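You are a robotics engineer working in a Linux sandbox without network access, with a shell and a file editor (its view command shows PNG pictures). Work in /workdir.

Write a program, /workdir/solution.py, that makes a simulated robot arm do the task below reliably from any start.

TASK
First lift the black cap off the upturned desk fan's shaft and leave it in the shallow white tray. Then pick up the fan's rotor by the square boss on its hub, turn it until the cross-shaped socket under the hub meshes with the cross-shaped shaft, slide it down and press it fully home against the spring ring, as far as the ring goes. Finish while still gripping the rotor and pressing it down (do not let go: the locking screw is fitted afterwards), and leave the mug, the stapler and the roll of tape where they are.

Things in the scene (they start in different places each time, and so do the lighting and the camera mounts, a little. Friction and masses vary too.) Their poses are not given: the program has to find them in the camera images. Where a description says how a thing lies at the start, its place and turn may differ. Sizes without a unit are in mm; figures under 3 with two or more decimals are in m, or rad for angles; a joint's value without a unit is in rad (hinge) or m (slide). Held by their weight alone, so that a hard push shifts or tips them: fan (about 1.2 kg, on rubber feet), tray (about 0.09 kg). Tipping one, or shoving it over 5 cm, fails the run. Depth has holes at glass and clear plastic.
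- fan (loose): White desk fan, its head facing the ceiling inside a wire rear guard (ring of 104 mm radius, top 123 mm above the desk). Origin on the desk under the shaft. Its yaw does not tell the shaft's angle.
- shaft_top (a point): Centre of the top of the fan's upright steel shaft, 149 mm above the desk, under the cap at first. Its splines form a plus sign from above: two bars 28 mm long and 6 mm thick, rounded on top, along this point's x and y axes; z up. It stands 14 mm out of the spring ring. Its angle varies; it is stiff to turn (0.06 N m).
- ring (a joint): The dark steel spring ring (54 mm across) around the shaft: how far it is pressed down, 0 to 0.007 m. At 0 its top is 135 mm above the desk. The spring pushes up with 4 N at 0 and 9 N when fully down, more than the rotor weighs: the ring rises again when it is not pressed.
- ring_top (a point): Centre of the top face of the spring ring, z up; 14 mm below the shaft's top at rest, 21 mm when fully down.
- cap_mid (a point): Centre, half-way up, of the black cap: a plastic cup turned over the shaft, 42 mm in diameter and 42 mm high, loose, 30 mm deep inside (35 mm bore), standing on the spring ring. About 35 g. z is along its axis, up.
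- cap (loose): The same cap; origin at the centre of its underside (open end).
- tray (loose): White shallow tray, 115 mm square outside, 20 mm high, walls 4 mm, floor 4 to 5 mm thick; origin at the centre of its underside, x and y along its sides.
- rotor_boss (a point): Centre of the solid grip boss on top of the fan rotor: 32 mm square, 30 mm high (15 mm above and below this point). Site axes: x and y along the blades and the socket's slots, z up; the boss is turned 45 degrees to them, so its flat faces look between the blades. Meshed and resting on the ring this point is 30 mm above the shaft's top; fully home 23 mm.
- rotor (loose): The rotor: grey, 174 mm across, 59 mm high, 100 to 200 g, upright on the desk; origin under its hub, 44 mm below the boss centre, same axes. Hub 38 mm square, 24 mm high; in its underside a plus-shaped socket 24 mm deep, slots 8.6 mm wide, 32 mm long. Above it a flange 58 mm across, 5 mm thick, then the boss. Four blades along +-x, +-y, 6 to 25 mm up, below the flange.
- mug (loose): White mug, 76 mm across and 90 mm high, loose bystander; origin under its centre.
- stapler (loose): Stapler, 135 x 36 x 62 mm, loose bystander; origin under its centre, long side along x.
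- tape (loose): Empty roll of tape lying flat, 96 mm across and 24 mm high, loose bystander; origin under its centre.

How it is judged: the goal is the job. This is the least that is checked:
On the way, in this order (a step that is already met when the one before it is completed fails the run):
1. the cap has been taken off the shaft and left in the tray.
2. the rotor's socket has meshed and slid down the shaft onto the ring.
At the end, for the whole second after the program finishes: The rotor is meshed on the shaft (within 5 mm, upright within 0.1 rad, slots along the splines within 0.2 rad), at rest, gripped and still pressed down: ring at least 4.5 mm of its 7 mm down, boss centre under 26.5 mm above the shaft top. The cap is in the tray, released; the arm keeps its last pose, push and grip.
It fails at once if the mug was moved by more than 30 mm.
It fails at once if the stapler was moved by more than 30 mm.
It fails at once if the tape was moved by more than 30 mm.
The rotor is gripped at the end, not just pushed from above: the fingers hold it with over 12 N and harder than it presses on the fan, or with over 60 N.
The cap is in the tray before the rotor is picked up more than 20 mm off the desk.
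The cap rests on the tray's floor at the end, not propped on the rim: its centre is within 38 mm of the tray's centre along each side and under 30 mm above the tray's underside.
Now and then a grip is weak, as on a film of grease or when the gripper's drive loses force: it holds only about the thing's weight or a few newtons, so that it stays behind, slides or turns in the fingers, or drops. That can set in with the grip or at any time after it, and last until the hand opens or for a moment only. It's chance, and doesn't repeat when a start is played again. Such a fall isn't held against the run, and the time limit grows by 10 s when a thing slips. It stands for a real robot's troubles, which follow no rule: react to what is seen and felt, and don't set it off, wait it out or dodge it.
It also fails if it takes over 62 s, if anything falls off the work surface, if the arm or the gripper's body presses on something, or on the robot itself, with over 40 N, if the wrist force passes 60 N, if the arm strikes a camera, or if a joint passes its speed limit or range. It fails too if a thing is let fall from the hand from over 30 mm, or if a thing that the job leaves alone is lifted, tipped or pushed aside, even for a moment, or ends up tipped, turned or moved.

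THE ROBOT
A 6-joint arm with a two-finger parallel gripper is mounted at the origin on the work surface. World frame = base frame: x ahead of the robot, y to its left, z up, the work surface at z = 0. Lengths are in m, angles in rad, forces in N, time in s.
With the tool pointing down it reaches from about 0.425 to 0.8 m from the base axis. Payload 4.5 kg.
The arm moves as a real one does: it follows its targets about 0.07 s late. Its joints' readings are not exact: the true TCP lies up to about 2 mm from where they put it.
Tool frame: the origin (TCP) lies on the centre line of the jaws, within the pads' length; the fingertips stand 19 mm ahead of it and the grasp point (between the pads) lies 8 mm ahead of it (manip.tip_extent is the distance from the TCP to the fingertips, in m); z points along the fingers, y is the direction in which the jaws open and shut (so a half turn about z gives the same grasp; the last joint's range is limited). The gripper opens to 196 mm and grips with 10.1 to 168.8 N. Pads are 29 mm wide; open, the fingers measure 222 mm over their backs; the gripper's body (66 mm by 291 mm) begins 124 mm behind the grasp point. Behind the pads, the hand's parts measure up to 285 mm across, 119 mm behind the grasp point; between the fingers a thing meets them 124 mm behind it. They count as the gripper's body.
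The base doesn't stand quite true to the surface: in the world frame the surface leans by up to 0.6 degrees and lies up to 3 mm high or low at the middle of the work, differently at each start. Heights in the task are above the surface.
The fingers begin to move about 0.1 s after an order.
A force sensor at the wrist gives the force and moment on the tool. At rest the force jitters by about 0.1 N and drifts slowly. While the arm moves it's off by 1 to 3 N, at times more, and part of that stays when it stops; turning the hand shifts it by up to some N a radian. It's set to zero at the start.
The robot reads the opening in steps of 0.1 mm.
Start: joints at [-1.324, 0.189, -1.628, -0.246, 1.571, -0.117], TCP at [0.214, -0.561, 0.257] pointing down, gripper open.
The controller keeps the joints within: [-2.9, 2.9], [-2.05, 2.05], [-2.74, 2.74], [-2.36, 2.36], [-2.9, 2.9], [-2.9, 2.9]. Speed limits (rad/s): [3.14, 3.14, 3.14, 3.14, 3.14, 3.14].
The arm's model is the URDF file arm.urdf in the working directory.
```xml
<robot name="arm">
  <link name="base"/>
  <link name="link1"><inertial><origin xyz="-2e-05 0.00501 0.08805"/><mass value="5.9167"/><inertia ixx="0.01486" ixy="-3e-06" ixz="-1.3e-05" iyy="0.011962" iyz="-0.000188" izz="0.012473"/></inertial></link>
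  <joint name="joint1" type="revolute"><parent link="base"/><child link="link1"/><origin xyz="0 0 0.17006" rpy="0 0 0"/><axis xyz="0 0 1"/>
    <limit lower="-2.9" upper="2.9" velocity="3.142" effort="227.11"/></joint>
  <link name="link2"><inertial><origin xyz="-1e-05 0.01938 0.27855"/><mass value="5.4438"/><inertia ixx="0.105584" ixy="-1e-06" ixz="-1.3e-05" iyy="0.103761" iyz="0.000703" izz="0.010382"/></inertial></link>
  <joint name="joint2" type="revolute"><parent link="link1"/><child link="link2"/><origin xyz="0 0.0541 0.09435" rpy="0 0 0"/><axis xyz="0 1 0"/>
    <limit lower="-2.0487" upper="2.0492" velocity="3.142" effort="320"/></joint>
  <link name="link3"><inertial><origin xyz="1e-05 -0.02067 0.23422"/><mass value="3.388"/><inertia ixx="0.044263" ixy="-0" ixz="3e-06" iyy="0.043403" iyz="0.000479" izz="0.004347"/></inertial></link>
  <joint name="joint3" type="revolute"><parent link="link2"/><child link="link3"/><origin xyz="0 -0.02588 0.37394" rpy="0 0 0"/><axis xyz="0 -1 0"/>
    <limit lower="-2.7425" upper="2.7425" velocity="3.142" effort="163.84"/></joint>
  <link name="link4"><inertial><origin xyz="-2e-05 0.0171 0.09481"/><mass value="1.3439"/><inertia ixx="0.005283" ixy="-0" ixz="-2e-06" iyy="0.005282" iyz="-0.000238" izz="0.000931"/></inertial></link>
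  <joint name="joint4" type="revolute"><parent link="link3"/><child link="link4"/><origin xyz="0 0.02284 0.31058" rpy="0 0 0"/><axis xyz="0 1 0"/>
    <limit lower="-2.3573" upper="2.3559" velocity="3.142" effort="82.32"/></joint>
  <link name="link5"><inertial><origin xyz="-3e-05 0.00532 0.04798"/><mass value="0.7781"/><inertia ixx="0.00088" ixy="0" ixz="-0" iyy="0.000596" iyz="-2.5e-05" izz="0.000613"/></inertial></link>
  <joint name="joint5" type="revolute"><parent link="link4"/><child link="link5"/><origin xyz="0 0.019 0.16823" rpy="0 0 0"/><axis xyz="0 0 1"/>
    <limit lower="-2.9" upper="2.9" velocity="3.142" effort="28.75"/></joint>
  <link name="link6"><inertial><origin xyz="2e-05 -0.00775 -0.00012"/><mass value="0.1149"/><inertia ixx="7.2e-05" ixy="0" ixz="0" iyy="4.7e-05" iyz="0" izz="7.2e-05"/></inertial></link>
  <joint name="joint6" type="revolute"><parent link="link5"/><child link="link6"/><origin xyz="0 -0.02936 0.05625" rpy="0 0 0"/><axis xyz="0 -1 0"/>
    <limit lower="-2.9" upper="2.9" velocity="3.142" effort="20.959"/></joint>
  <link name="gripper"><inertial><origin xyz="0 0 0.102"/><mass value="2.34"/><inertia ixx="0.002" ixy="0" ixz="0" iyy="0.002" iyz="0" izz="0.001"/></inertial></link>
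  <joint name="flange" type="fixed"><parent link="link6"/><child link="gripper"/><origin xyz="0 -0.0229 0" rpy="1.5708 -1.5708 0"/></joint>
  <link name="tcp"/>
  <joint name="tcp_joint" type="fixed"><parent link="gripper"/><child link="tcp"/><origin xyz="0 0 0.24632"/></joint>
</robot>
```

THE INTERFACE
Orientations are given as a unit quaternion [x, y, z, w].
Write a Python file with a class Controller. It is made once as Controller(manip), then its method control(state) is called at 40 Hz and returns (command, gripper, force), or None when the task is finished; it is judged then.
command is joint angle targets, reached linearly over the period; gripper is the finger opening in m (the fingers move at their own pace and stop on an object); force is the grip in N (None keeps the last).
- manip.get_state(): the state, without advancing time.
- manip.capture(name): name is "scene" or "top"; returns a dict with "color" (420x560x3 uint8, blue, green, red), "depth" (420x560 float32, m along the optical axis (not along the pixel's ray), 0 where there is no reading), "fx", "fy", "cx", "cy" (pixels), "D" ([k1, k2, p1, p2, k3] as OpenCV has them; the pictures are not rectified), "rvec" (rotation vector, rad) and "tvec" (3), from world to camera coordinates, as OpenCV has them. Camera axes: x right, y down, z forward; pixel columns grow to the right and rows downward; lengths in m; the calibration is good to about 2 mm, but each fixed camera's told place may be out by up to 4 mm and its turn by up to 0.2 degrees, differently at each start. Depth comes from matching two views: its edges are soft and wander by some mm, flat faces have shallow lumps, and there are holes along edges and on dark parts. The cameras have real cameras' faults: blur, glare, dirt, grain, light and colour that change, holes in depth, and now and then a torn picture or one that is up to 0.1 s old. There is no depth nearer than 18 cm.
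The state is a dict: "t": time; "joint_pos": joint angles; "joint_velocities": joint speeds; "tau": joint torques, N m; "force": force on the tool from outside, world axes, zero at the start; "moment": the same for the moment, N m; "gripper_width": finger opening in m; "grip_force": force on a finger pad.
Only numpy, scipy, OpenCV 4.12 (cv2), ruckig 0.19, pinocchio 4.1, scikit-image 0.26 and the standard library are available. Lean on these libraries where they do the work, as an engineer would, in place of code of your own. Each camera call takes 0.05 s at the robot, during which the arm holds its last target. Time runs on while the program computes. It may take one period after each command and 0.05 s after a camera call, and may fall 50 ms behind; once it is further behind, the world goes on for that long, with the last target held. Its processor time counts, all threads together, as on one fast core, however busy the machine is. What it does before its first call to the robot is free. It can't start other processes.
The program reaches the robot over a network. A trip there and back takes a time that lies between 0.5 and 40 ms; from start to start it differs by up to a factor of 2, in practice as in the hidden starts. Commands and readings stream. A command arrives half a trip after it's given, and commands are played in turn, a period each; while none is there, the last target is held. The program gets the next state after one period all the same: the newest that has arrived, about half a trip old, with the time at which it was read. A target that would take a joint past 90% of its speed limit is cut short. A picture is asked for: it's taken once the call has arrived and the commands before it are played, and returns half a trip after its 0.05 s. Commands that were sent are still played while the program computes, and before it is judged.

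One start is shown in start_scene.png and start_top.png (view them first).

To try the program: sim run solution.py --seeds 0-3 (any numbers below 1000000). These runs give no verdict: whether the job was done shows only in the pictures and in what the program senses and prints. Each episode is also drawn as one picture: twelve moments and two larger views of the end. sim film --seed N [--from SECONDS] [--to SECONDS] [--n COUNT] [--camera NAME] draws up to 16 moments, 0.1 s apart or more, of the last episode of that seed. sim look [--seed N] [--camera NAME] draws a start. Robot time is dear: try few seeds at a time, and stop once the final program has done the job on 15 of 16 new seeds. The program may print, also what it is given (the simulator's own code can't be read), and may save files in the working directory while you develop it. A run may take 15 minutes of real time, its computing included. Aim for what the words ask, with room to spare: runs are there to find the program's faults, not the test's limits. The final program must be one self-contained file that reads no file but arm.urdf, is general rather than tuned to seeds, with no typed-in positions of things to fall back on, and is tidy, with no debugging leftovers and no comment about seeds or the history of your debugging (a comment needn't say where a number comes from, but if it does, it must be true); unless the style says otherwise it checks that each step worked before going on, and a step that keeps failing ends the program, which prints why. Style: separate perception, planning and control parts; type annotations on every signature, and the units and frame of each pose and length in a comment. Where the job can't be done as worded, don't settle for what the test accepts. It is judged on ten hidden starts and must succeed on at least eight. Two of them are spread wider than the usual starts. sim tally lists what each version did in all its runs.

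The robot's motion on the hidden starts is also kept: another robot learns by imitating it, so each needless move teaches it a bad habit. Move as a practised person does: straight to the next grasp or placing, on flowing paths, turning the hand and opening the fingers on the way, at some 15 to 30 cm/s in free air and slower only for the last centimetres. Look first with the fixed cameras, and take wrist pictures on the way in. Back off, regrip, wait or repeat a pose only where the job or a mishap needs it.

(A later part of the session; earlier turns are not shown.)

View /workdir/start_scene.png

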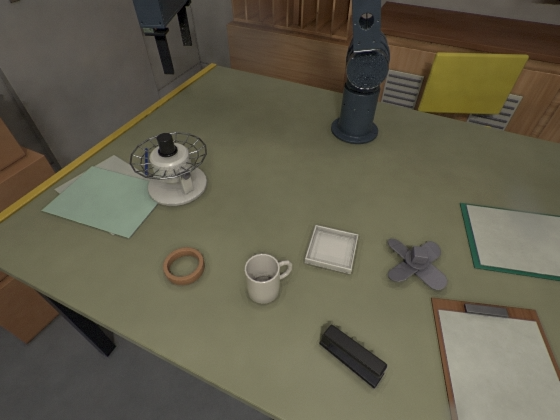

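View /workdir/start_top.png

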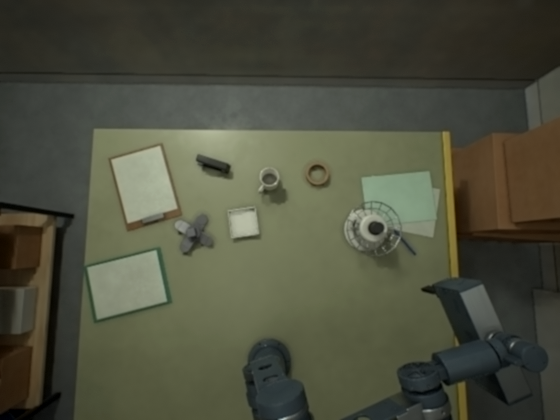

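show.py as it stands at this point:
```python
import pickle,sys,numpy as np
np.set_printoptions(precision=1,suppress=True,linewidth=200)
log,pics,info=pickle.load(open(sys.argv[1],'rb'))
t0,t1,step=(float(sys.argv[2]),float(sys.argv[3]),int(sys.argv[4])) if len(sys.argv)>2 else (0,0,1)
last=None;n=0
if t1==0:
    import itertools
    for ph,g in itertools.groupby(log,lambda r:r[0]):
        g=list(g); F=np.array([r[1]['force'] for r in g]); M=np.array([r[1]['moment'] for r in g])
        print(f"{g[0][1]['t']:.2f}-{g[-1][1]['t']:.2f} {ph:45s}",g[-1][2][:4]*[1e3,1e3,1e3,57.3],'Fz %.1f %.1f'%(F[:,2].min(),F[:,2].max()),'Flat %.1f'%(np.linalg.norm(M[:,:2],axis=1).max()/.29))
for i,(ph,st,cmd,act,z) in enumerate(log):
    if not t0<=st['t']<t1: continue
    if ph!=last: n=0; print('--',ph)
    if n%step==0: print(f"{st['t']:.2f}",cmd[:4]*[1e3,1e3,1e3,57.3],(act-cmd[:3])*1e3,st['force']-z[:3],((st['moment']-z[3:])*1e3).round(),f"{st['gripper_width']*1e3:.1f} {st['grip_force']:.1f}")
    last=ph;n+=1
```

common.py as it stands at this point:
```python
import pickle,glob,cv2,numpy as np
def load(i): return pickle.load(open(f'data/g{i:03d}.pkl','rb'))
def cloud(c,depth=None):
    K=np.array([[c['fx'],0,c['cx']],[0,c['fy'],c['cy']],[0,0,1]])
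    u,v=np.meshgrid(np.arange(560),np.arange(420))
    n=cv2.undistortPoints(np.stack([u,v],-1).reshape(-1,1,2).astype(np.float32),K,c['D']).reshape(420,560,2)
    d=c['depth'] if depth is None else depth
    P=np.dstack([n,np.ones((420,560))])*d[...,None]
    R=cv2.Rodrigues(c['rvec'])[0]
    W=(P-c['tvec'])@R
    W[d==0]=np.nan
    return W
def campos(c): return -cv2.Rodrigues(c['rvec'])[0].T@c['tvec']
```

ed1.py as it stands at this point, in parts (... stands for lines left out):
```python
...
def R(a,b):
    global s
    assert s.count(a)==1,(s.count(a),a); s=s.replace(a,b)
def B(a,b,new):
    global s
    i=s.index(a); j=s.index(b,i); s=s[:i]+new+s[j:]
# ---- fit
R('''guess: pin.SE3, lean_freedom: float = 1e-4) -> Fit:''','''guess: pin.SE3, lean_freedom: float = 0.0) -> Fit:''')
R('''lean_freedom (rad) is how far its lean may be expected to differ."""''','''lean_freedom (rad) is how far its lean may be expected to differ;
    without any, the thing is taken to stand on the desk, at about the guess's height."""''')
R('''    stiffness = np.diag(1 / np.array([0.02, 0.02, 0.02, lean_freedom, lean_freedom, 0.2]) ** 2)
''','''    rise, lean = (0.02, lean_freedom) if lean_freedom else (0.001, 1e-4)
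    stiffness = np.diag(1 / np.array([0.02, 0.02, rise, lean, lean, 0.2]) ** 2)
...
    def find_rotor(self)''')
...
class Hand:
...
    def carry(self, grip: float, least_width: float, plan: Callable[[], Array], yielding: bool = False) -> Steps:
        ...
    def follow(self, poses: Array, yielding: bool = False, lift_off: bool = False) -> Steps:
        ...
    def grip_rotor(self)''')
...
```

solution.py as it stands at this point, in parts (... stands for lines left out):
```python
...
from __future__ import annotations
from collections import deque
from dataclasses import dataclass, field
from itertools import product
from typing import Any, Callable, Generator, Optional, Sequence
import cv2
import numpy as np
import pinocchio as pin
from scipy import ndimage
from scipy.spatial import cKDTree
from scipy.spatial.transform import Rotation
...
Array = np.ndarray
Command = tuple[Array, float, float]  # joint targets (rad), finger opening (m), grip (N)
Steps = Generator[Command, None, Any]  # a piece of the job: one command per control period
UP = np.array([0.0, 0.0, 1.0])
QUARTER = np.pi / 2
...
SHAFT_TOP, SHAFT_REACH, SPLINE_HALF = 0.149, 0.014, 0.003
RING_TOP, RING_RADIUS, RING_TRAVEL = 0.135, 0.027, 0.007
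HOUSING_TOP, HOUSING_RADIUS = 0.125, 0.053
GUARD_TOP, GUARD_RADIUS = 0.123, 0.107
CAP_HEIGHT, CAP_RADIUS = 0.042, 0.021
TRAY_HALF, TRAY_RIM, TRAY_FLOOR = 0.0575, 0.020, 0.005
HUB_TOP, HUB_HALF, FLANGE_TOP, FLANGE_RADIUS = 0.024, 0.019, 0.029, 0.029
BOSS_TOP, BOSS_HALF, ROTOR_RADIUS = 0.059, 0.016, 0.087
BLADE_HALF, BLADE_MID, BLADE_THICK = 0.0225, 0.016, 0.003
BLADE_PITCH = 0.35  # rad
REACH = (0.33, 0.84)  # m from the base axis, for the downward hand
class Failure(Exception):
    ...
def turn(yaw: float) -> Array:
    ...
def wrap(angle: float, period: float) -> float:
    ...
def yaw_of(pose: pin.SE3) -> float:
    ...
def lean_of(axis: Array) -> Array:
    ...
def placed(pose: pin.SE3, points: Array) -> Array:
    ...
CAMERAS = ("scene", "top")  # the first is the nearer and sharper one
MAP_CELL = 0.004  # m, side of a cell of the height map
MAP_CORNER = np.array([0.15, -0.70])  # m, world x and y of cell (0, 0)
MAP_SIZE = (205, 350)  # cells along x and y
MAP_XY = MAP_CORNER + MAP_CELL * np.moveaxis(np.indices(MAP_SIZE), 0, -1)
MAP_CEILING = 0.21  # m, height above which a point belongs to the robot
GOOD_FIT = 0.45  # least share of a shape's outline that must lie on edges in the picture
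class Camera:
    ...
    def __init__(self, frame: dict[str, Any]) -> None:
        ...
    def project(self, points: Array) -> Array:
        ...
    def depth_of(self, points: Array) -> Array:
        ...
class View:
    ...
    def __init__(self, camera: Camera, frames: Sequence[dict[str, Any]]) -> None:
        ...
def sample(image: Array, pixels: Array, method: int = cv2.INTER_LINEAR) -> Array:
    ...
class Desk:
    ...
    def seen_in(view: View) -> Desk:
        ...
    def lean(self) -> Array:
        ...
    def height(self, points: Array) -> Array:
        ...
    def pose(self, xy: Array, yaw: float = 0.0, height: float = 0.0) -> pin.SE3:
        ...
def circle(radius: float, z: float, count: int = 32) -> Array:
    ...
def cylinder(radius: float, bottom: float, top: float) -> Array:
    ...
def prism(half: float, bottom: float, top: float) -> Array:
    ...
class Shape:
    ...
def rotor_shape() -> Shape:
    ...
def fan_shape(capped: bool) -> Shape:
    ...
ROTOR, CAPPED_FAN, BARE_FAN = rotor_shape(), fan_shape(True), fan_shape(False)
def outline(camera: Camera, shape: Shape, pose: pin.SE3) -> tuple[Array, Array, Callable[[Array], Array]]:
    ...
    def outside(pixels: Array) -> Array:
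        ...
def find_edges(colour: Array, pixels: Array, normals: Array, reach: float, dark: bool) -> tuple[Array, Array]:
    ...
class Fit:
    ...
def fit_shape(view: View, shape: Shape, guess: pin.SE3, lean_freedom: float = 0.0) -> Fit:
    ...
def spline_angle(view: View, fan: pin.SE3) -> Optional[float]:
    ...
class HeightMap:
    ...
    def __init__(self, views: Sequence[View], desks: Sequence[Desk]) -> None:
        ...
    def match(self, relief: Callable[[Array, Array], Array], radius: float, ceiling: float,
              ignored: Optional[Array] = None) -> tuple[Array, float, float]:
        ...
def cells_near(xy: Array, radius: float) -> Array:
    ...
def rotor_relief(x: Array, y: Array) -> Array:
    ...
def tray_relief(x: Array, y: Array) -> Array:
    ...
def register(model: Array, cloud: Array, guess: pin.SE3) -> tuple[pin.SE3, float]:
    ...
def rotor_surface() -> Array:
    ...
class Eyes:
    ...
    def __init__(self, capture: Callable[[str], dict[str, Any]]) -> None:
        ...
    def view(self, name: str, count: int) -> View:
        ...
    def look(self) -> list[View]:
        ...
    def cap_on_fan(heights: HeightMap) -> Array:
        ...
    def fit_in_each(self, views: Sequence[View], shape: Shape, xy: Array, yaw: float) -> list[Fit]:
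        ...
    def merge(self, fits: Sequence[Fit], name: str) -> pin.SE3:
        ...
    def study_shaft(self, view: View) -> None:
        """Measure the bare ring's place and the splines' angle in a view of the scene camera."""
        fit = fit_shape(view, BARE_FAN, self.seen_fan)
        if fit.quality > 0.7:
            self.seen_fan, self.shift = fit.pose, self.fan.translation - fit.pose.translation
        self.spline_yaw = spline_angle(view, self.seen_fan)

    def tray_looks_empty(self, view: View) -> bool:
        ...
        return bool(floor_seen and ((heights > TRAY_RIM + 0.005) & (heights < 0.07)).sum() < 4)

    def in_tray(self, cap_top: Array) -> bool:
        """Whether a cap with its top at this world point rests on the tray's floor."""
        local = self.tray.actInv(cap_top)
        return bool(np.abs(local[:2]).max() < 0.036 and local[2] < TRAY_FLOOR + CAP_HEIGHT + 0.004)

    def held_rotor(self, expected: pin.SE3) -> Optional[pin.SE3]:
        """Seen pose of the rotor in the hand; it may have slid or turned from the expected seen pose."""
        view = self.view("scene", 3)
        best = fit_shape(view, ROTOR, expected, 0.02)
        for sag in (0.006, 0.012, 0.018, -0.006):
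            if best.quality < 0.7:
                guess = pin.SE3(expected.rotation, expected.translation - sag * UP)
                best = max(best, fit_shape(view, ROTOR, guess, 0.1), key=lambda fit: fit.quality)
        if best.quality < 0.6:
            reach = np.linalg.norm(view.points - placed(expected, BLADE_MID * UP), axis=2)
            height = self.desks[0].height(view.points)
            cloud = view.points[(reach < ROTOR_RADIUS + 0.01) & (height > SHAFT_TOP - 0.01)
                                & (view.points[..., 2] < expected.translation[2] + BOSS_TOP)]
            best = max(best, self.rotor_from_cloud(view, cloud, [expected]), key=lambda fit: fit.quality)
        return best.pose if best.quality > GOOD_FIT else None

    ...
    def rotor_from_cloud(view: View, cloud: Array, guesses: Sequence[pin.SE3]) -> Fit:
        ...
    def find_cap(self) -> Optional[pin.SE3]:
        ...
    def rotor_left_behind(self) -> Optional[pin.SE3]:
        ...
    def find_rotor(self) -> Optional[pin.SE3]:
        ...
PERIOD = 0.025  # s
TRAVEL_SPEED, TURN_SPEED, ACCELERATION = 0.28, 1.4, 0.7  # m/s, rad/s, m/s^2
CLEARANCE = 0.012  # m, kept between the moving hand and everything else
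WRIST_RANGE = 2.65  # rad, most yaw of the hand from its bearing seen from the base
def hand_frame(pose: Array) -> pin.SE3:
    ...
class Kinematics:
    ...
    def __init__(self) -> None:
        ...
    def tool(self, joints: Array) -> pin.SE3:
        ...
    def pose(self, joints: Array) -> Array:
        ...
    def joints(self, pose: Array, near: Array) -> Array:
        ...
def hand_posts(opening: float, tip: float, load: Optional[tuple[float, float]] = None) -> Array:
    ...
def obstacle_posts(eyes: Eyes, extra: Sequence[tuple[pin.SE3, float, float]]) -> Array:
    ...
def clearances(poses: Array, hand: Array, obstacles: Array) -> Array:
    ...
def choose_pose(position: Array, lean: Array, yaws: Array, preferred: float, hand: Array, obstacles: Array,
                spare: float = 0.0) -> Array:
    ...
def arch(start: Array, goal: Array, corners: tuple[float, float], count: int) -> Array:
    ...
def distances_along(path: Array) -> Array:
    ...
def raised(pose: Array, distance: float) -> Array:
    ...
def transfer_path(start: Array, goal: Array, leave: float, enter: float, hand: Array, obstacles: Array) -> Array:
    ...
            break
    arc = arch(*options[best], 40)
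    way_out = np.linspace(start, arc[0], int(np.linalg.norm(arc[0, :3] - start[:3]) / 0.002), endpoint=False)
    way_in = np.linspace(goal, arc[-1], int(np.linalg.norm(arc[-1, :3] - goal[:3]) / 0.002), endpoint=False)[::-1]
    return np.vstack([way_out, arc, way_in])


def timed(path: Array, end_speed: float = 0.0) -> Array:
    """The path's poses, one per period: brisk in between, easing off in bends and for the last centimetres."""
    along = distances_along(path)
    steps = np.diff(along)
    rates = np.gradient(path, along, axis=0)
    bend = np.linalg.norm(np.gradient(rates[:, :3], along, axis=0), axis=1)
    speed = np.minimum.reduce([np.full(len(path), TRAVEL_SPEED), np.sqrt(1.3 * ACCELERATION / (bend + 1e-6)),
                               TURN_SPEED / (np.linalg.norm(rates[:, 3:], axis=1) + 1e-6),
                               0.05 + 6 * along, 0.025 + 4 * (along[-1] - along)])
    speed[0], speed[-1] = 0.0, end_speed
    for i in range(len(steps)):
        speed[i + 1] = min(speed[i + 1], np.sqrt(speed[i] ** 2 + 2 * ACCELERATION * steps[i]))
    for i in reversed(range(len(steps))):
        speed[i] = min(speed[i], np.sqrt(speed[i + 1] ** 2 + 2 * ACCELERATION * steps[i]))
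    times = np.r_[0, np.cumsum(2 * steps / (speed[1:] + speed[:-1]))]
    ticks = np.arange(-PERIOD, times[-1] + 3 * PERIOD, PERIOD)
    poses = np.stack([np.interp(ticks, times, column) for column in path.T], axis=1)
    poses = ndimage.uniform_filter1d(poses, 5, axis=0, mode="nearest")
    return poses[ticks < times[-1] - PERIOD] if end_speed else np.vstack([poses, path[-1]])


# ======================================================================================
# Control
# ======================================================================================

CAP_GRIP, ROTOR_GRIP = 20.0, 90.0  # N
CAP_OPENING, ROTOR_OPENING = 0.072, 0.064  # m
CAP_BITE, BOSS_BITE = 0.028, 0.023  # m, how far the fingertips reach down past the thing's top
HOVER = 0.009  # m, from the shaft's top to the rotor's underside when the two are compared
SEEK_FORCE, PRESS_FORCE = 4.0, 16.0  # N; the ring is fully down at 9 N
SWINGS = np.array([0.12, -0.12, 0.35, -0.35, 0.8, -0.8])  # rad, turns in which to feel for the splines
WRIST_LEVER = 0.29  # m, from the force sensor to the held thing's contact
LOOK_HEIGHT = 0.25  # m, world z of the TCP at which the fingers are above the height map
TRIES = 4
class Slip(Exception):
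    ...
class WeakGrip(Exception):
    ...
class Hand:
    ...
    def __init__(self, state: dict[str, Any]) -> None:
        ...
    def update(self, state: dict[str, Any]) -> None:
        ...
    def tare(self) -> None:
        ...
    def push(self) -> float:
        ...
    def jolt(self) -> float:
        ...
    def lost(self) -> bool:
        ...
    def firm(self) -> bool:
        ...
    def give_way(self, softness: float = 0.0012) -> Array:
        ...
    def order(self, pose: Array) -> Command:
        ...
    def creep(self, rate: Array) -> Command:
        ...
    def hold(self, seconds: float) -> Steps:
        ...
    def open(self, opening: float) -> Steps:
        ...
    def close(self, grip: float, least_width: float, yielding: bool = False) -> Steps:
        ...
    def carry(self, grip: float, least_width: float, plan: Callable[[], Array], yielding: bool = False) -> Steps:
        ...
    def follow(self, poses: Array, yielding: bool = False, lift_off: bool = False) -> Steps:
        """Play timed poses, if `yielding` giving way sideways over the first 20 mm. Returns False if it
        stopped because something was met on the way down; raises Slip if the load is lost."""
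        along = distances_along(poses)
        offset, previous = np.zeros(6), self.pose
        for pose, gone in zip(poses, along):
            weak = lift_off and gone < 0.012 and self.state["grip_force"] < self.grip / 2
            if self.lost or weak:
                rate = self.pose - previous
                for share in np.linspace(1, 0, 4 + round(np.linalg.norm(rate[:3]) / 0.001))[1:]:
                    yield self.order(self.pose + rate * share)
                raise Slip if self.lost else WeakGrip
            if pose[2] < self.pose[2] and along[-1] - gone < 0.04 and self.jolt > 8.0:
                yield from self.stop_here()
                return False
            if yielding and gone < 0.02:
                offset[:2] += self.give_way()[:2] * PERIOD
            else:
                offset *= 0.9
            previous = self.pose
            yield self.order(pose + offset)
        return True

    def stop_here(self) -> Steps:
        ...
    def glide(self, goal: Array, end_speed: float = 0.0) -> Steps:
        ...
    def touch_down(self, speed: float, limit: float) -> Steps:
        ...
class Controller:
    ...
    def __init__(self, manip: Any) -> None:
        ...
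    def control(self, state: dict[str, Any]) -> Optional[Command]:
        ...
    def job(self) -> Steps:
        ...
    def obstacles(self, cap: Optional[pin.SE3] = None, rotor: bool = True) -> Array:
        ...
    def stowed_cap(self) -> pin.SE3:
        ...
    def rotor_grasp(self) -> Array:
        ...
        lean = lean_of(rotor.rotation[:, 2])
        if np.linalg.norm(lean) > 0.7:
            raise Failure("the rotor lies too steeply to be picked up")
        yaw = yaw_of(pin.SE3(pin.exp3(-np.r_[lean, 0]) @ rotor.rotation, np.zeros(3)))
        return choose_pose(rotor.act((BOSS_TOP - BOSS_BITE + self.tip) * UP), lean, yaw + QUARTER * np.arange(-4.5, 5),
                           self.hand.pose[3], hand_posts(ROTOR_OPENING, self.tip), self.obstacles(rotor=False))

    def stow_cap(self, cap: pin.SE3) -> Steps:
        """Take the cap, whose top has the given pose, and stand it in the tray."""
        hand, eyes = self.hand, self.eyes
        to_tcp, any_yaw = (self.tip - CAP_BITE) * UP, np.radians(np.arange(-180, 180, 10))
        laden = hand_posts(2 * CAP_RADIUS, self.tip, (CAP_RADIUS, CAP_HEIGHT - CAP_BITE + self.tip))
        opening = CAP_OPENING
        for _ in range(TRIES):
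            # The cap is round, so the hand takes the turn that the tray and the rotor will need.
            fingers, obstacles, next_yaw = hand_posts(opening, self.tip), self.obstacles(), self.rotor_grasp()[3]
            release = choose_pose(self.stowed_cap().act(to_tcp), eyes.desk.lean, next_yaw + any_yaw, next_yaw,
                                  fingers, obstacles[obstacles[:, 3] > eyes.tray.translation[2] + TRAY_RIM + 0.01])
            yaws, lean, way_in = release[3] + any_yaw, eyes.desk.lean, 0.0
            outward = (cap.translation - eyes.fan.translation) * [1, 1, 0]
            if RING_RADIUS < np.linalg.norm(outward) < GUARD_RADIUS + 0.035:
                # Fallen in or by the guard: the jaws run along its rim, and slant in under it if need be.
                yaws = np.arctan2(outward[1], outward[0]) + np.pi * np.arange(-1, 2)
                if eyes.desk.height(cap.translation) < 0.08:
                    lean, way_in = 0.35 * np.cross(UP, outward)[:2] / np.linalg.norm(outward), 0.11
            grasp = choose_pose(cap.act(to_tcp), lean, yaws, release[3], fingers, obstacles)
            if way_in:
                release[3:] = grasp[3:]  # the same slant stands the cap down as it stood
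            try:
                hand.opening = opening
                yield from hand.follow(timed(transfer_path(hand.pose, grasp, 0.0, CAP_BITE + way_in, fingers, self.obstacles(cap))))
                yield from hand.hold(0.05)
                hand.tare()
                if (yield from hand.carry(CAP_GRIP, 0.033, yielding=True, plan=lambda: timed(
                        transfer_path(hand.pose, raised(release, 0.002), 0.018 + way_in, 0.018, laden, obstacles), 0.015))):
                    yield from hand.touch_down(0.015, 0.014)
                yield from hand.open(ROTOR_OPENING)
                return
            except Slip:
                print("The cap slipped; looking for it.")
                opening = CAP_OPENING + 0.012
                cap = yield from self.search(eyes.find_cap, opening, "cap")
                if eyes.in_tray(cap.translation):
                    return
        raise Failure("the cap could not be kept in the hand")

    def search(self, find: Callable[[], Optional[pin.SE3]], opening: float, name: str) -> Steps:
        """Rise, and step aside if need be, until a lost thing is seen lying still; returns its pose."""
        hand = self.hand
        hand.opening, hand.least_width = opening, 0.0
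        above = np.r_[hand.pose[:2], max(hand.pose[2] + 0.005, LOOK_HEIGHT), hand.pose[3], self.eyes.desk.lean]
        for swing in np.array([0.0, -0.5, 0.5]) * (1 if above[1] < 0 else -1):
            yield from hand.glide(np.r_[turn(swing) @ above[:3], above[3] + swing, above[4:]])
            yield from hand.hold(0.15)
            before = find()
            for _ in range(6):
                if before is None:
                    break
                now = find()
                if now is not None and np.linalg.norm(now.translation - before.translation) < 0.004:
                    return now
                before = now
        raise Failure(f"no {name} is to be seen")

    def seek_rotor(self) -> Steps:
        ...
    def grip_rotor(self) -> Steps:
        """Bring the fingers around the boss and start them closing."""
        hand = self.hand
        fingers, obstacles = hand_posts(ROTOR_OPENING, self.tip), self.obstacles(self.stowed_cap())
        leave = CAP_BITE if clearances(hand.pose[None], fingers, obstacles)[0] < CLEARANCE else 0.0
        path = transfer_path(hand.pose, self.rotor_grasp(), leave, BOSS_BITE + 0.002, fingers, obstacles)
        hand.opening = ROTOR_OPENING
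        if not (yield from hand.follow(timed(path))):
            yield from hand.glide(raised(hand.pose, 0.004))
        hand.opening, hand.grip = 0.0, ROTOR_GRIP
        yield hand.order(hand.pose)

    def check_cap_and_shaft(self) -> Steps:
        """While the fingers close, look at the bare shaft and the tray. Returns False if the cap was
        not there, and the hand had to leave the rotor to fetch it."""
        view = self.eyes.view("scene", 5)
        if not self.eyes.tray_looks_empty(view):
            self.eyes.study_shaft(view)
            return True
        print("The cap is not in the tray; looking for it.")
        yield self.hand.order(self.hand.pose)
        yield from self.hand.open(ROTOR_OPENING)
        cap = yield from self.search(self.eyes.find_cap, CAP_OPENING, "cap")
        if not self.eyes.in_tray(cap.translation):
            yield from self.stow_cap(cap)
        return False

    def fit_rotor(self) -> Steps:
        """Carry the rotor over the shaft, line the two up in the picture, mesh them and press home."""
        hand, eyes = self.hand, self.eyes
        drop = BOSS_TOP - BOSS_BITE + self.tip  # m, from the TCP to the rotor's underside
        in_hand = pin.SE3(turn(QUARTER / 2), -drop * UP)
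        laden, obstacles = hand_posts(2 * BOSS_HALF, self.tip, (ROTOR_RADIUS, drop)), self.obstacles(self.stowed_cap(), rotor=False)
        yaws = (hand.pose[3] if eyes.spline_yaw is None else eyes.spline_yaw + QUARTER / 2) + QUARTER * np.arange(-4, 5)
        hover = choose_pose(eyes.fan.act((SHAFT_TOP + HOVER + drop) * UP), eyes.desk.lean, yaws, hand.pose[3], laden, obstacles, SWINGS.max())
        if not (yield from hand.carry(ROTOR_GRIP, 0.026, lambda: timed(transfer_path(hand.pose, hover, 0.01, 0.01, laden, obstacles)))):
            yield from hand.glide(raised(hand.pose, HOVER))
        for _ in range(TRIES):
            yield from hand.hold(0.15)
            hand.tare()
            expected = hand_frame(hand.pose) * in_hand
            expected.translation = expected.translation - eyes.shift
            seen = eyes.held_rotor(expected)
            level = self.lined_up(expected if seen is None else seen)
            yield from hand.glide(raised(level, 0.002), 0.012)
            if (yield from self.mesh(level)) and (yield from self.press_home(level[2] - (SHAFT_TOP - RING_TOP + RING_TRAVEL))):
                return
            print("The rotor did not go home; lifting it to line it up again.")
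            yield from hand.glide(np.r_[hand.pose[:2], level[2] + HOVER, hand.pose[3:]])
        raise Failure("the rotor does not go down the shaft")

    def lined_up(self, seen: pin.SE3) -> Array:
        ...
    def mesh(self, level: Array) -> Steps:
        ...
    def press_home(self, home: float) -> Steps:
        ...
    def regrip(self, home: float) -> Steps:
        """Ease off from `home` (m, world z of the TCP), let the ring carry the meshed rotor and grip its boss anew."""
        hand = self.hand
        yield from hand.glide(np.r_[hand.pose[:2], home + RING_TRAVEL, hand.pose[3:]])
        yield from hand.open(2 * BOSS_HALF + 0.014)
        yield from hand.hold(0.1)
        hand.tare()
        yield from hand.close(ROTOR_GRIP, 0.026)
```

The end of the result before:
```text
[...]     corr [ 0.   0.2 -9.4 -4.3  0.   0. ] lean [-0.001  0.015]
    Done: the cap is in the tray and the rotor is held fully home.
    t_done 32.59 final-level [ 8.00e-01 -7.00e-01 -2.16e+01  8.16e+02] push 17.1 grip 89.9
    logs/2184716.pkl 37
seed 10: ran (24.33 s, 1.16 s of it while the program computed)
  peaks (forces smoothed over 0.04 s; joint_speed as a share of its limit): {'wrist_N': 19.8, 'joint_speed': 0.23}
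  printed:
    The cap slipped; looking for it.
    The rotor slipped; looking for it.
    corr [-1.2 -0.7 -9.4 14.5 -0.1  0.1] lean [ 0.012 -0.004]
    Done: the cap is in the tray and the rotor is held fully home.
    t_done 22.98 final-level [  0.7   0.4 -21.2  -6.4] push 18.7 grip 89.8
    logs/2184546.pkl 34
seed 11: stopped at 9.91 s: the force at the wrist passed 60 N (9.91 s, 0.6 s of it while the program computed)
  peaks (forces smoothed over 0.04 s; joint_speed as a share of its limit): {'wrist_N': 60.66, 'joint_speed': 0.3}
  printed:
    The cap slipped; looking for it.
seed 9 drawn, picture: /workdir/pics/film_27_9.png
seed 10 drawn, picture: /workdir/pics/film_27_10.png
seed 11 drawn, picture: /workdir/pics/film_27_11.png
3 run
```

```bash
cd /workdir; sim film --seed 11 --from 6.3 --to 9.9 --n 9; python show.py logs/2184716.pkl; python show.py logs/2184546.pkl | tail -22
```

View /workdir/pics/film_27_11.png

View /workdir/pics/film_27_9.png

```text
picture: /workdir/pics/part_0_11.png
0.00-3.77 stow_cap/follow                               [428.3 -99.6 167.5 -30.1] Fz -2.7 2.9 Flat 1.0
3.80-3.83 stow_cap/hold                                 [428.3 -99.6 167.5 -30.1] Fz -1.4 -1.1 Flat 0.1
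3.85-4.20 stow_cap/carry/close                          [428.3 -99.6 167.5 -30.1] Fz -1.0 -0.4 Flat 0.3
4.22-5.55 stow_cap/carry/follow                         [627.  -88.7 147.1 -30.1] Fz -3.6 1.5 Flat 0.9
5.58-6.70 stow_cap/search/glide/follow                  [627.  -88.7 250.  -30.1] Fz -3.4 1.7 Flat 0.9
6.72-6.85 stow_cap/search/hold                          [627.  -88.7 250.  -30.1] Fz -0.8 -0.3 Flat 0.1
6.88-8.78 stow_cap/follow                               [495.  -95.3 128.    4. ] Fz -3.4 7.2 Flat 2.1
8.80-8.85 stow_cap/follow/stop_here                     [495.  -95.3 131.4   4. ] Fz 7.9 12.7 Flat 3.7
8.88-8.90 stow_cap/hold                                 [495.  -95.3 131.4   4. ] Fz 9.7 11.4 Flat 4.2
8.93-9.32 stow_cap/carry/close                          [496.  -95.9 131.4   6.9] Fz -1.1 5.5 Flat 5.1
9.35-11.15 stow_cap/carry/follow                         [642.2 -87.9  39.2 -30.1] Fz -4.7 2.1 Flat 1.7
11.18-11.25 stow_cap/touch_down                           [642.2 -87.9  37.7 -30.1] Fz -1.8 0.6 Flat 0.9
11.28-11.32 stow_cap/touch_down/stop_here                 [642.2 -87.9  39.8 -30.1] Fz 8.8 9.6 Flat 3.3
11.35-11.53 stow_cap/open                                 [642.2 -87.9  39.8 -30.1] Fz -0.2 7.9 Flat 2.0
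11.55-13.93 grip_rotor/follow                             [470.5 199.8  53.7 -30.1] Fz -2.9 2.7 Flat 1.0
13.95-13.95 grip_rotor                                    [470.5 199.8  53.7 -30.1] Fz -0.4 -0.4 Flat 0.1
13.97-14.42 fit_rotor/carry/close                         [470.5 199.8  53.7 -30.1] Fz -0.6 0.5 Flat 0.5
14.44-16.72 fit_rotor/carry/follow                        [428.5 -99.5 212.5  10.4] Fz -4.4 1.4 Flat 1.0
16.74-16.87 fit_rotor/hold                                [428.5 -99.5 212.5  10.4] Fz -0.5 -0.1 Flat 0.5
16.89-17.21 fit_rotor/glide/follow                        [428.5 -99.5 212.6  10.5] Fz -0.5 13.4 Flat 3.3
17.23-17.98 seek_rotor/search/glide/follow                [428.5 -99.5 250.   10.5] Fz -0.6 19.2 Flat 6.7
18.01-18.13 seek_rotor/search/hold                        [428.5 -99.5 250.   10.5] Fz -0.3 0.2 Flat 0.1
18.16-20.21 grip_rotor/follow                             [426.7 -99.7 188.5   7. ] Fz -1.9 1.6 Flat 0.2
20.23-20.23 grip_rotor                                    [426.7 -99.7 188.5   7. ] Fz -0.8 -0.8 Flat 0.1
20.26-20.70 fit_rotor/carry/close                         [426.7 -99.7 188.5   7. ] Fz -1.0 3.1 Flat 3.7
20.73-22.00 fit_rotor/carry/follow                        [428.5 -99.5 212.5  42.7] Fz -5.0 3.0 Flat 3.6
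22.02-22.15 fit_rotor/hold                                [428.5 -99.5 212.5  42.7] Fz -2.2 -1.6 Flat 0.1
22.18-22.64 fit_rotor/glide/follow                        [428.5 -99.4 206.1  42.5] Fz -1.7 -0.6 Flat 0.1
22.67-30.97 fit_rotor/mesh                                [ 429.2 -100.2  196.5   88.5] Fz -3.3 6.9 Flat 3.5
30.99-32.57 fit_rotor/press_home                          [427.1 -99.2 179.8  89.2] Fz -1.3 19.3 Flat 7.9
32.59-32.59 all                                           [427.1 -99.2 179.8  89.2] Fz 15.3 15.3 Flat 2.0
0.00-5.20 stow_cap/follow                               [605.3 241.2 169.7 -77.4] Fz -3.3 3.0 Flat 1.0
5.22-5.25 stow_cap/hold                                 [605.3 241.2 169.7 -77.4] Fz -0.3 -0.3 Flat 0.0
5.28-5.62 stow_cap/carry/close                          [605.3 241.2 169.7 -77.4] Fz -0.4 0.3 Flat 0.3
5.65-7.00 stow_cap/carry/follow                         [631.5  33.4 148.5 -77.4] Fz -3.0 2.1 Flat 1.0
7.03-8.15 stow_cap/search/glide/follow                  [631.5  33.4 250.  -77.4] Fz -2.6 2.8 Flat 1.1
8.18-8.30 stow_cap/search/hold                          [631.5  33.4 250.  -77.4] Fz 0.1 0.6 Flat 0.0
8.32-11.28 grip_rotor/follow                             [ 503.1 -348.5   53.5  -77.4] Fz -2.5 2.1 Flat 1.0
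11.31-11.31 grip_rotor                                    [ 503.1 -348.5   53.5  -77.4] Fz -0.3 -0.3 Flat 0.0
11.33-11.77 fit_rotor/carry/close                         [ 503.1 -348.5   53.5  -77.4] Fz -0.0 0.8 Flat 0.2
11.79-14.57 fit_rotor/carry/follow                        [605.7 241.9 231.  -47.1] Fz -4.1 2.2 Flat 1.1
14.59-15.14 seek_rotor/search/glide/follow                [605.7 241.9 250.  -47.1] Fz -2.9 0.7 Flat 0.6
15.17-15.29 seek_rotor/search/hold                        [605.7 241.9 250.  -47.1] Fz -0.7 0.3 Flat 0.1
15.32-17.89 grip_rotor/follow                             [599.3 152.4 175.5 -51.2] Fz -2.1 2.4 Flat 3.0
17.92-17.92 grip_rotor                                    [599.3 152.4 175.5 -51.2] Fz -0.8 -0.8 Flat 1.8
17.94-18.37 fit_rotor/carry/close                         [599.3 152.4 175.5 -51.2] Fz -0.2 0.5 Flat 1.9
18.39-20.09 fit_rotor/carry/follow                        [605.5 241.  214.7 -46.4] Fz -5.1 3.3 Flat 3.2
20.12-20.24 fit_rotor/hold                                [605.5 241.  214.7 -46.4] Fz -1.8 -0.6 Flat 0.1
20.27-20.73 fit_rotor/glide/follow                        [604.4 240.3 208.3 -45.7] Fz -1.1 -0.3 Flat 0.1
20.75-21.48 fit_rotor/mesh                                [604.4 240.3 197.8 -45.7] Fz -2.7 -0.5 Flat 0.2
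21.50-22.95 fit_rotor/press_home                          [602.9 240.1 182.3 -46. ] Fz -2.2 19.7 Flat 6.9
22.98-22.98 all                                           [602.9 240.1 182.3 -46. ] Fz 17.7 17.7 Flat 4.1
```

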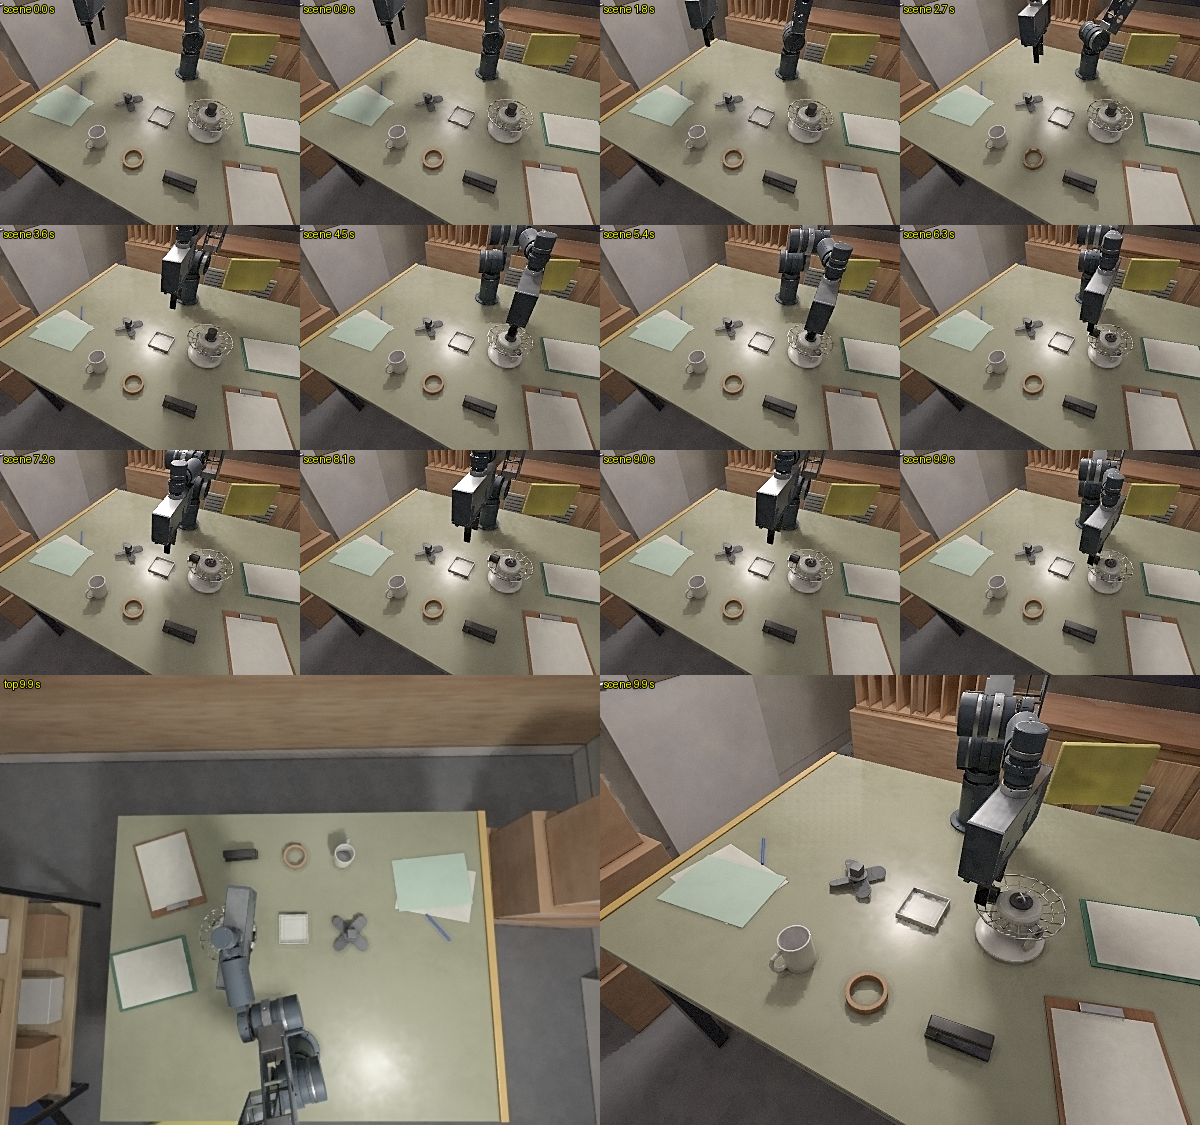

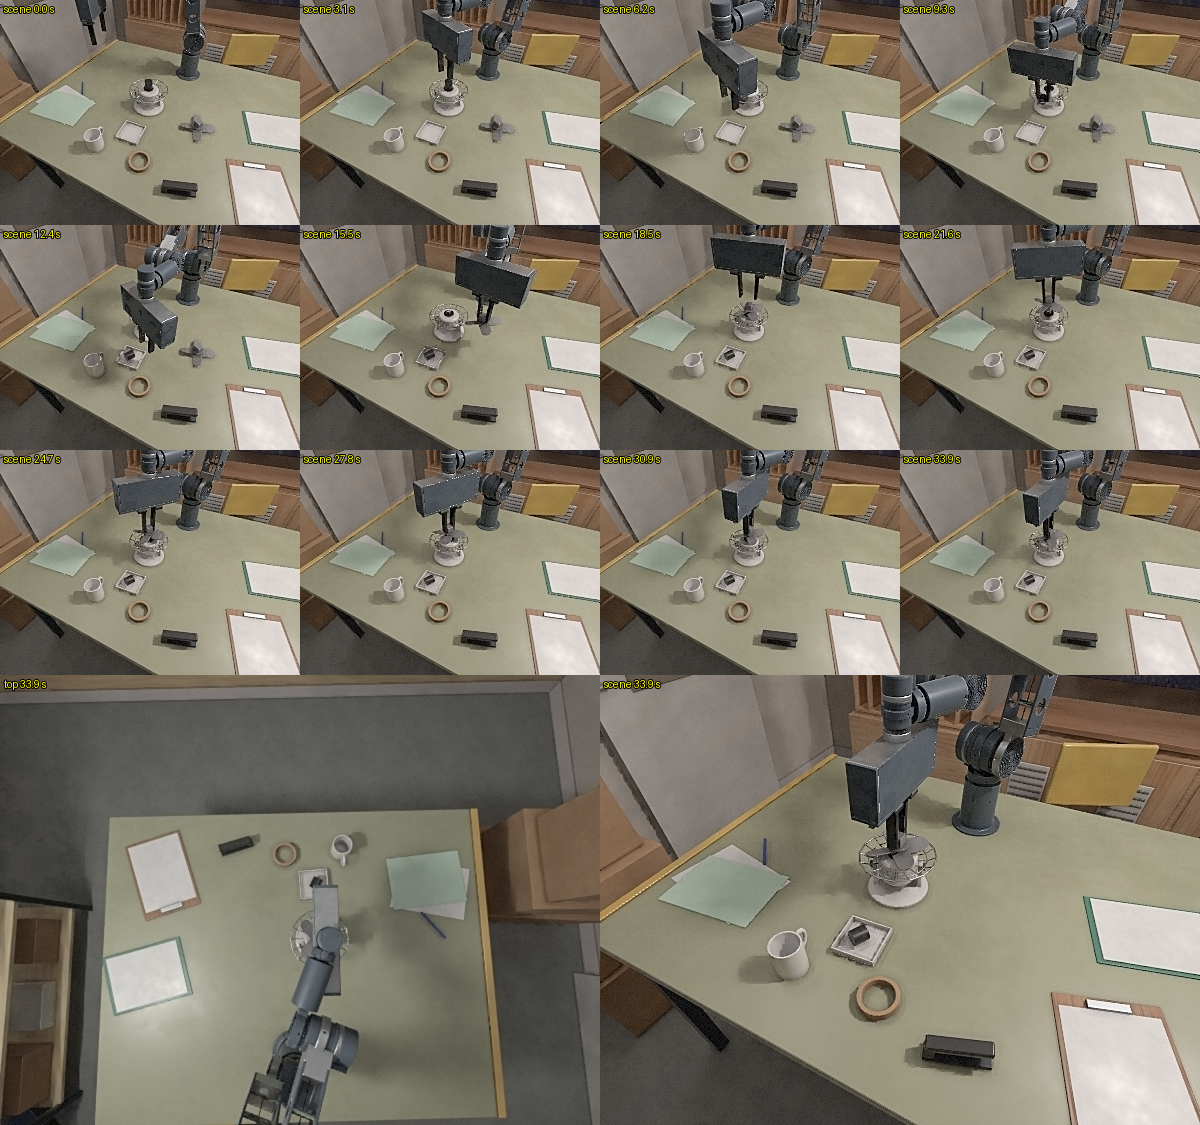

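```bash
cd /workdir; cat > ed5.py <<'E'
exec(open('ed1.py').read().split('# ---- fit')[0])
R("def timed(path: Array, end_speed: float = 0.0) -> Array:","def timed(path: Array, end_speed: float = 0.0, wary: float = 0.0) -> Array:")
R('''for the last centimetres."""''','''for the last
    centimetres, and slow enough to stop at a touch over the last `wary` m."""''')
R("0.025 + 4 * (along[-1] - along)])","0.025 + 4 * np.maximum(along[-1] - along - wary, 0)])")
R("and along[-1] - gone < 0.04 and self.jolt > 8.0","and along[-1] - gone < 0.06 and self.jolt > 7.0")
B("    def stow_cap(","    def search(",'''    def cap_grasp(self, cap: pin.SE3, opening: float, yaw: float) -> tuple[Array, float]:
        """Hand pose, turned near the given yaw, with the pads around the cap (pose of its top), and
        how much further than usual (m) the hand has to come in and leave in a straight line."""
        eyes = self.eyes
        position, yaws, lean, way_in = cap.act((self.tip - CAP_BITE) * UP), yaw + ANY_YAW, eyes.desk.lean, 0.0
        outward = (cap.translation - eyes.fan.translation) * [1, 1, 0]
        radius = np.linalg.norm(outward)
        if RING_RADIUS < radius < GUARD_RADIUS + 0.035:  # fallen by the guard: the jaws run along its rim
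            yaws = np.arctan2(outward[1], outward[0]) + np.pi * np.arange(-1, 2)
            if eyes.desk.height(cap.translation) < 0.08:  # under it: slant in
                lean, way_in = 0.35 * np.cross(UP, outward)[:2] / radius, 0.11
            elif radius < GUARD_RADIUS - 0.01:  # inside it: keep the pads off the rim
                position -= outward / radius * max(radius - 0.068, 0)
        return choose_pose(position, lean, yaws, yaw, hand_posts(opening, self.tip), self.obstacles()), way_in

    def stow_cap(self, cap: pin.SE3, wary: float = 0.0) -> Steps:
        """Take the cap, whose top has the given pose, and stand it in the tray."""
        hand, eyes = self.hand, self.eyes
        fingers, obstacles = hand_posts(CAP_OPENING, self.tip), self.obstacles()
        laden = hand_posts(2 * CAP_RADIUS, self.tip, (CAP_RADIUS, CAP_HEIGHT - CAP_BITE + self.tip))
        for _ in range(TRIES):
            # The cap is round, so the hand takes the turn that the tray and the rotor will need.
            next_yaw = self.rotor_grasp()[3]
            release = choose_pose(self.stowed_cap().act((self.tip - CAP_BITE) * UP), eyes.desk.lean, next_yaw + ANY_YAW, next_yaw,
                                  fingers, obstacles[obstacles[:, 3] > eyes.tray.translation[2] + TRAY_RIM + 0.01])
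            grasp, way_in = self.cap_grasp(cap, CAP_OPENING, release[3])
            if way_in:
                release[3:] = grasp[3:]  # the same slant stands the cap down as it stood
            try:
                hand.opening = CAP_OPENING
                approach = transfer_path(hand.pose, grasp, 0.0, CAP_BITE + way_in, fingers, self.obstacles(cap))
                if not (yield from hand.follow(timed(approach, wary=wary))):
                    yield from hand.glide(raised(hand.pose, 0.002))
                yield from hand.hold(0.05)
                hand.tare()
                if (yield from hand.carry(CAP_GRIP, 0.033, yielding=True, plan=lambda: timed(
                        transfer_path(hand.pose, raised(release, 0.002), 0.018 + way_in, 0.018, laden, obstacles), 0.015, wary / 2))):
                    yield from hand.touch_down(0.015, 0.014)
                yield from hand.open(ROTOR_OPENING)
                return
            except Slip:
                print("The cap slipped; looking for it.")
                cap, wary = (yield from self.search(eyes.find_cap, CAP_OPENING, "cap")), WARY
                if eyes.in_tray(cap.translation):
                    return
        raise Failure("the cap could not be kept in the hand")

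''')
R("def cap_grasp(self, cap: pin.SE3, opening: float, yaw: float)","def cap_grasp(self, cap: pin.SE3, yaw: float)")
R("hand_posts(opening, self.tip), self.obstacles()), way_in","hand_posts(CAP_OPENING, self.tip), self.obstacles()), way_in")
R("self.cap_grasp(cap, CAP_OPENING, release[3])","self.cap_grasp(cap, release[3])")
R("TRIES = 4\n","WARY = 0.035  # m, the slow stretch of the way to a thing that has fallen\nANY_YAW = np.radians(np.arange(-180, 180, 10))\nTRIES = 4\n")
R("yield from self.stow_cap(cap)","yield from self.stow_cap(cap, WARY)")
R('''        if not (yield from hand.follow(timed(path))):
''','''        fallen = abs(self.eyes.desk.height(self.eyes.rotor.translation)) > 0.004
        if not (yield from hand.follow(timed(path, wary=WARY * fallen))):
''')
R('''in a view of the scene camera."""
''','''in a view of the scene camera,
        unless the rotor has fallen onto the fan and hides them."""
        if np.linalg.norm((self.rotor.translation - self.fan.translation)[:2]) < GUARD_RADIUS + 0.03:
            return
''')
R('''    def held_rotor(''','''    def rotor_on_ring(self) -> bool:
        """Whether the rotor was last seen meshed and resting on the ring."""
        local = self.fan.actInv(self.rotor)
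        return bool(np.abs(local.translation - RING_TOP * UP).max() < 0.004 and local.rotation[2, 2] > np.cos(0.08))

    def held_rotor(''')
R('''        drop = BOSS_TOP''','''        if eyes.rotor_on_ring():
            hand.tare()
            yield from hand.close(ROTOR_GRIP, LEAST_BOSS, yielding=True)
            if (yield from self.press_home(hand.pose[2] - RING_TRAVEL)):
                return
        drop = BOSS_TOP''')
s=s.replace("ROTOR_GRIP, 0.026","ROTOR_GRIP, LEAST_BOSS").replace("CAP_GRIP, 0.033","CAP_GRIP, LEAST_CAP")
R("CAP_BITE, BOSS_BITE =","LEAST_CAP, LEAST_BOSS = 0.033, 0.026  # m, openings below which the fingers have lost the thing\nCAP_BITE, BOSS_BITE =")
open('solution.py','w').write(s)
E
python ed5.py; cat > t10.py <<'E'
from common import *; import solution as S
om=S.HeightMap.match
def m(self,relief,radius,ceiling,ignored=None):
    r=om(self,relief,radius,ceiling,ignored)
    if ignored is not None:
        h0=self.height.copy()
        for sig,rad,ceil in((0,.085,.04),(0.8,.085,.04),(0.8,.075,.02),(1,.07,.02)):
            self.height=cv2.GaussianBlur(h0,(0,0),sig) if sig else h0
            a=om(self,relief,rad,ceil,ignored); b=om(self,relief,rad,ceil,ignored|S.cells_near(a[0],.09))
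            print('%.2f/%.2f'%(a[2],b[2]),(b[0]*1e3).round(),end='  ')
        print()
    return r
S.HeightMap.match=m
for i in range(12):
    d=load(i); it={n:iter(d[n]) for n in('scene','top')}; e=S.Eyes(lambda n:next(it[n]))
E
python t10.py
```

```text
0.38/0.07 [710. 476.]  0.61/0.18 [362. 508.]  0.52/0.18 [362. 508.]  0.49/0.14 [362. 508.]  
0.46/0.07 [ 862. -300.]  0.72/0.15 [ 590. -516.]  0.65/0.17 [ 542. -344.]  0.60/0.13 [ 542. -344.]  
0.41/0.09 [562.  64.]  0.66/0.15 [754. 492.]  0.60/0.12 [ 878. -384.]  0.56/0.12 [394. -72.]  
0.37/0.10 [ 690. -456.]  0.67/0.16 [ 690. -456.]  0.61/0.13 [698. 216.]  0.57/0.13 [ 638. -700.]  
0.48/0.11 [738. 480.]  0.68/0.17 [738. 480.]  0.60/0.15 [ 386. -132.]  0.55/0.13 [ 386. -132.]  
0.49/0.12 [362. 504.]  0.73/0.19 [362. 504.]  0.66/0.14 [ 358. -108.]  0.61/0.13 [150. 280.]  
0.31/0.16 [362. 504.]  0.61/0.22 [362. 504.]  0.54/0.15 [ 150. -624.]  0.51/0.12 [370.  92.]  
0.30/0.10 [282. 484.]  0.62/0.18 [282. 484.]  0.56/0.11 [346. 500.]  0.57/0.13 [ 478. -612.]  
0.27/0.07 [538. -44.]  0.58/0.17 [758. 572.]  0.50/0.13 [ 714. -628.]  0.49/0.12 [806. 336.]  
0.45/0.08 [362. 500.]  0.68/0.18 [358. 500.]  0.62/0.11 [ 266. -684.]  0.56/0.10 [626. 200.]  
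0.33/0.13 [358. 504.]  0.64/0.20 [358. 508.]  0.56/0.13 [362. 504.]  0.53/0.13 [150. 308.]  
0.30/0.11 [362. 504.]  0.58/0.17 [254. 596.]  0.49/0.17 [362. 504.]  0.46/0.14 [362. 504.]
```

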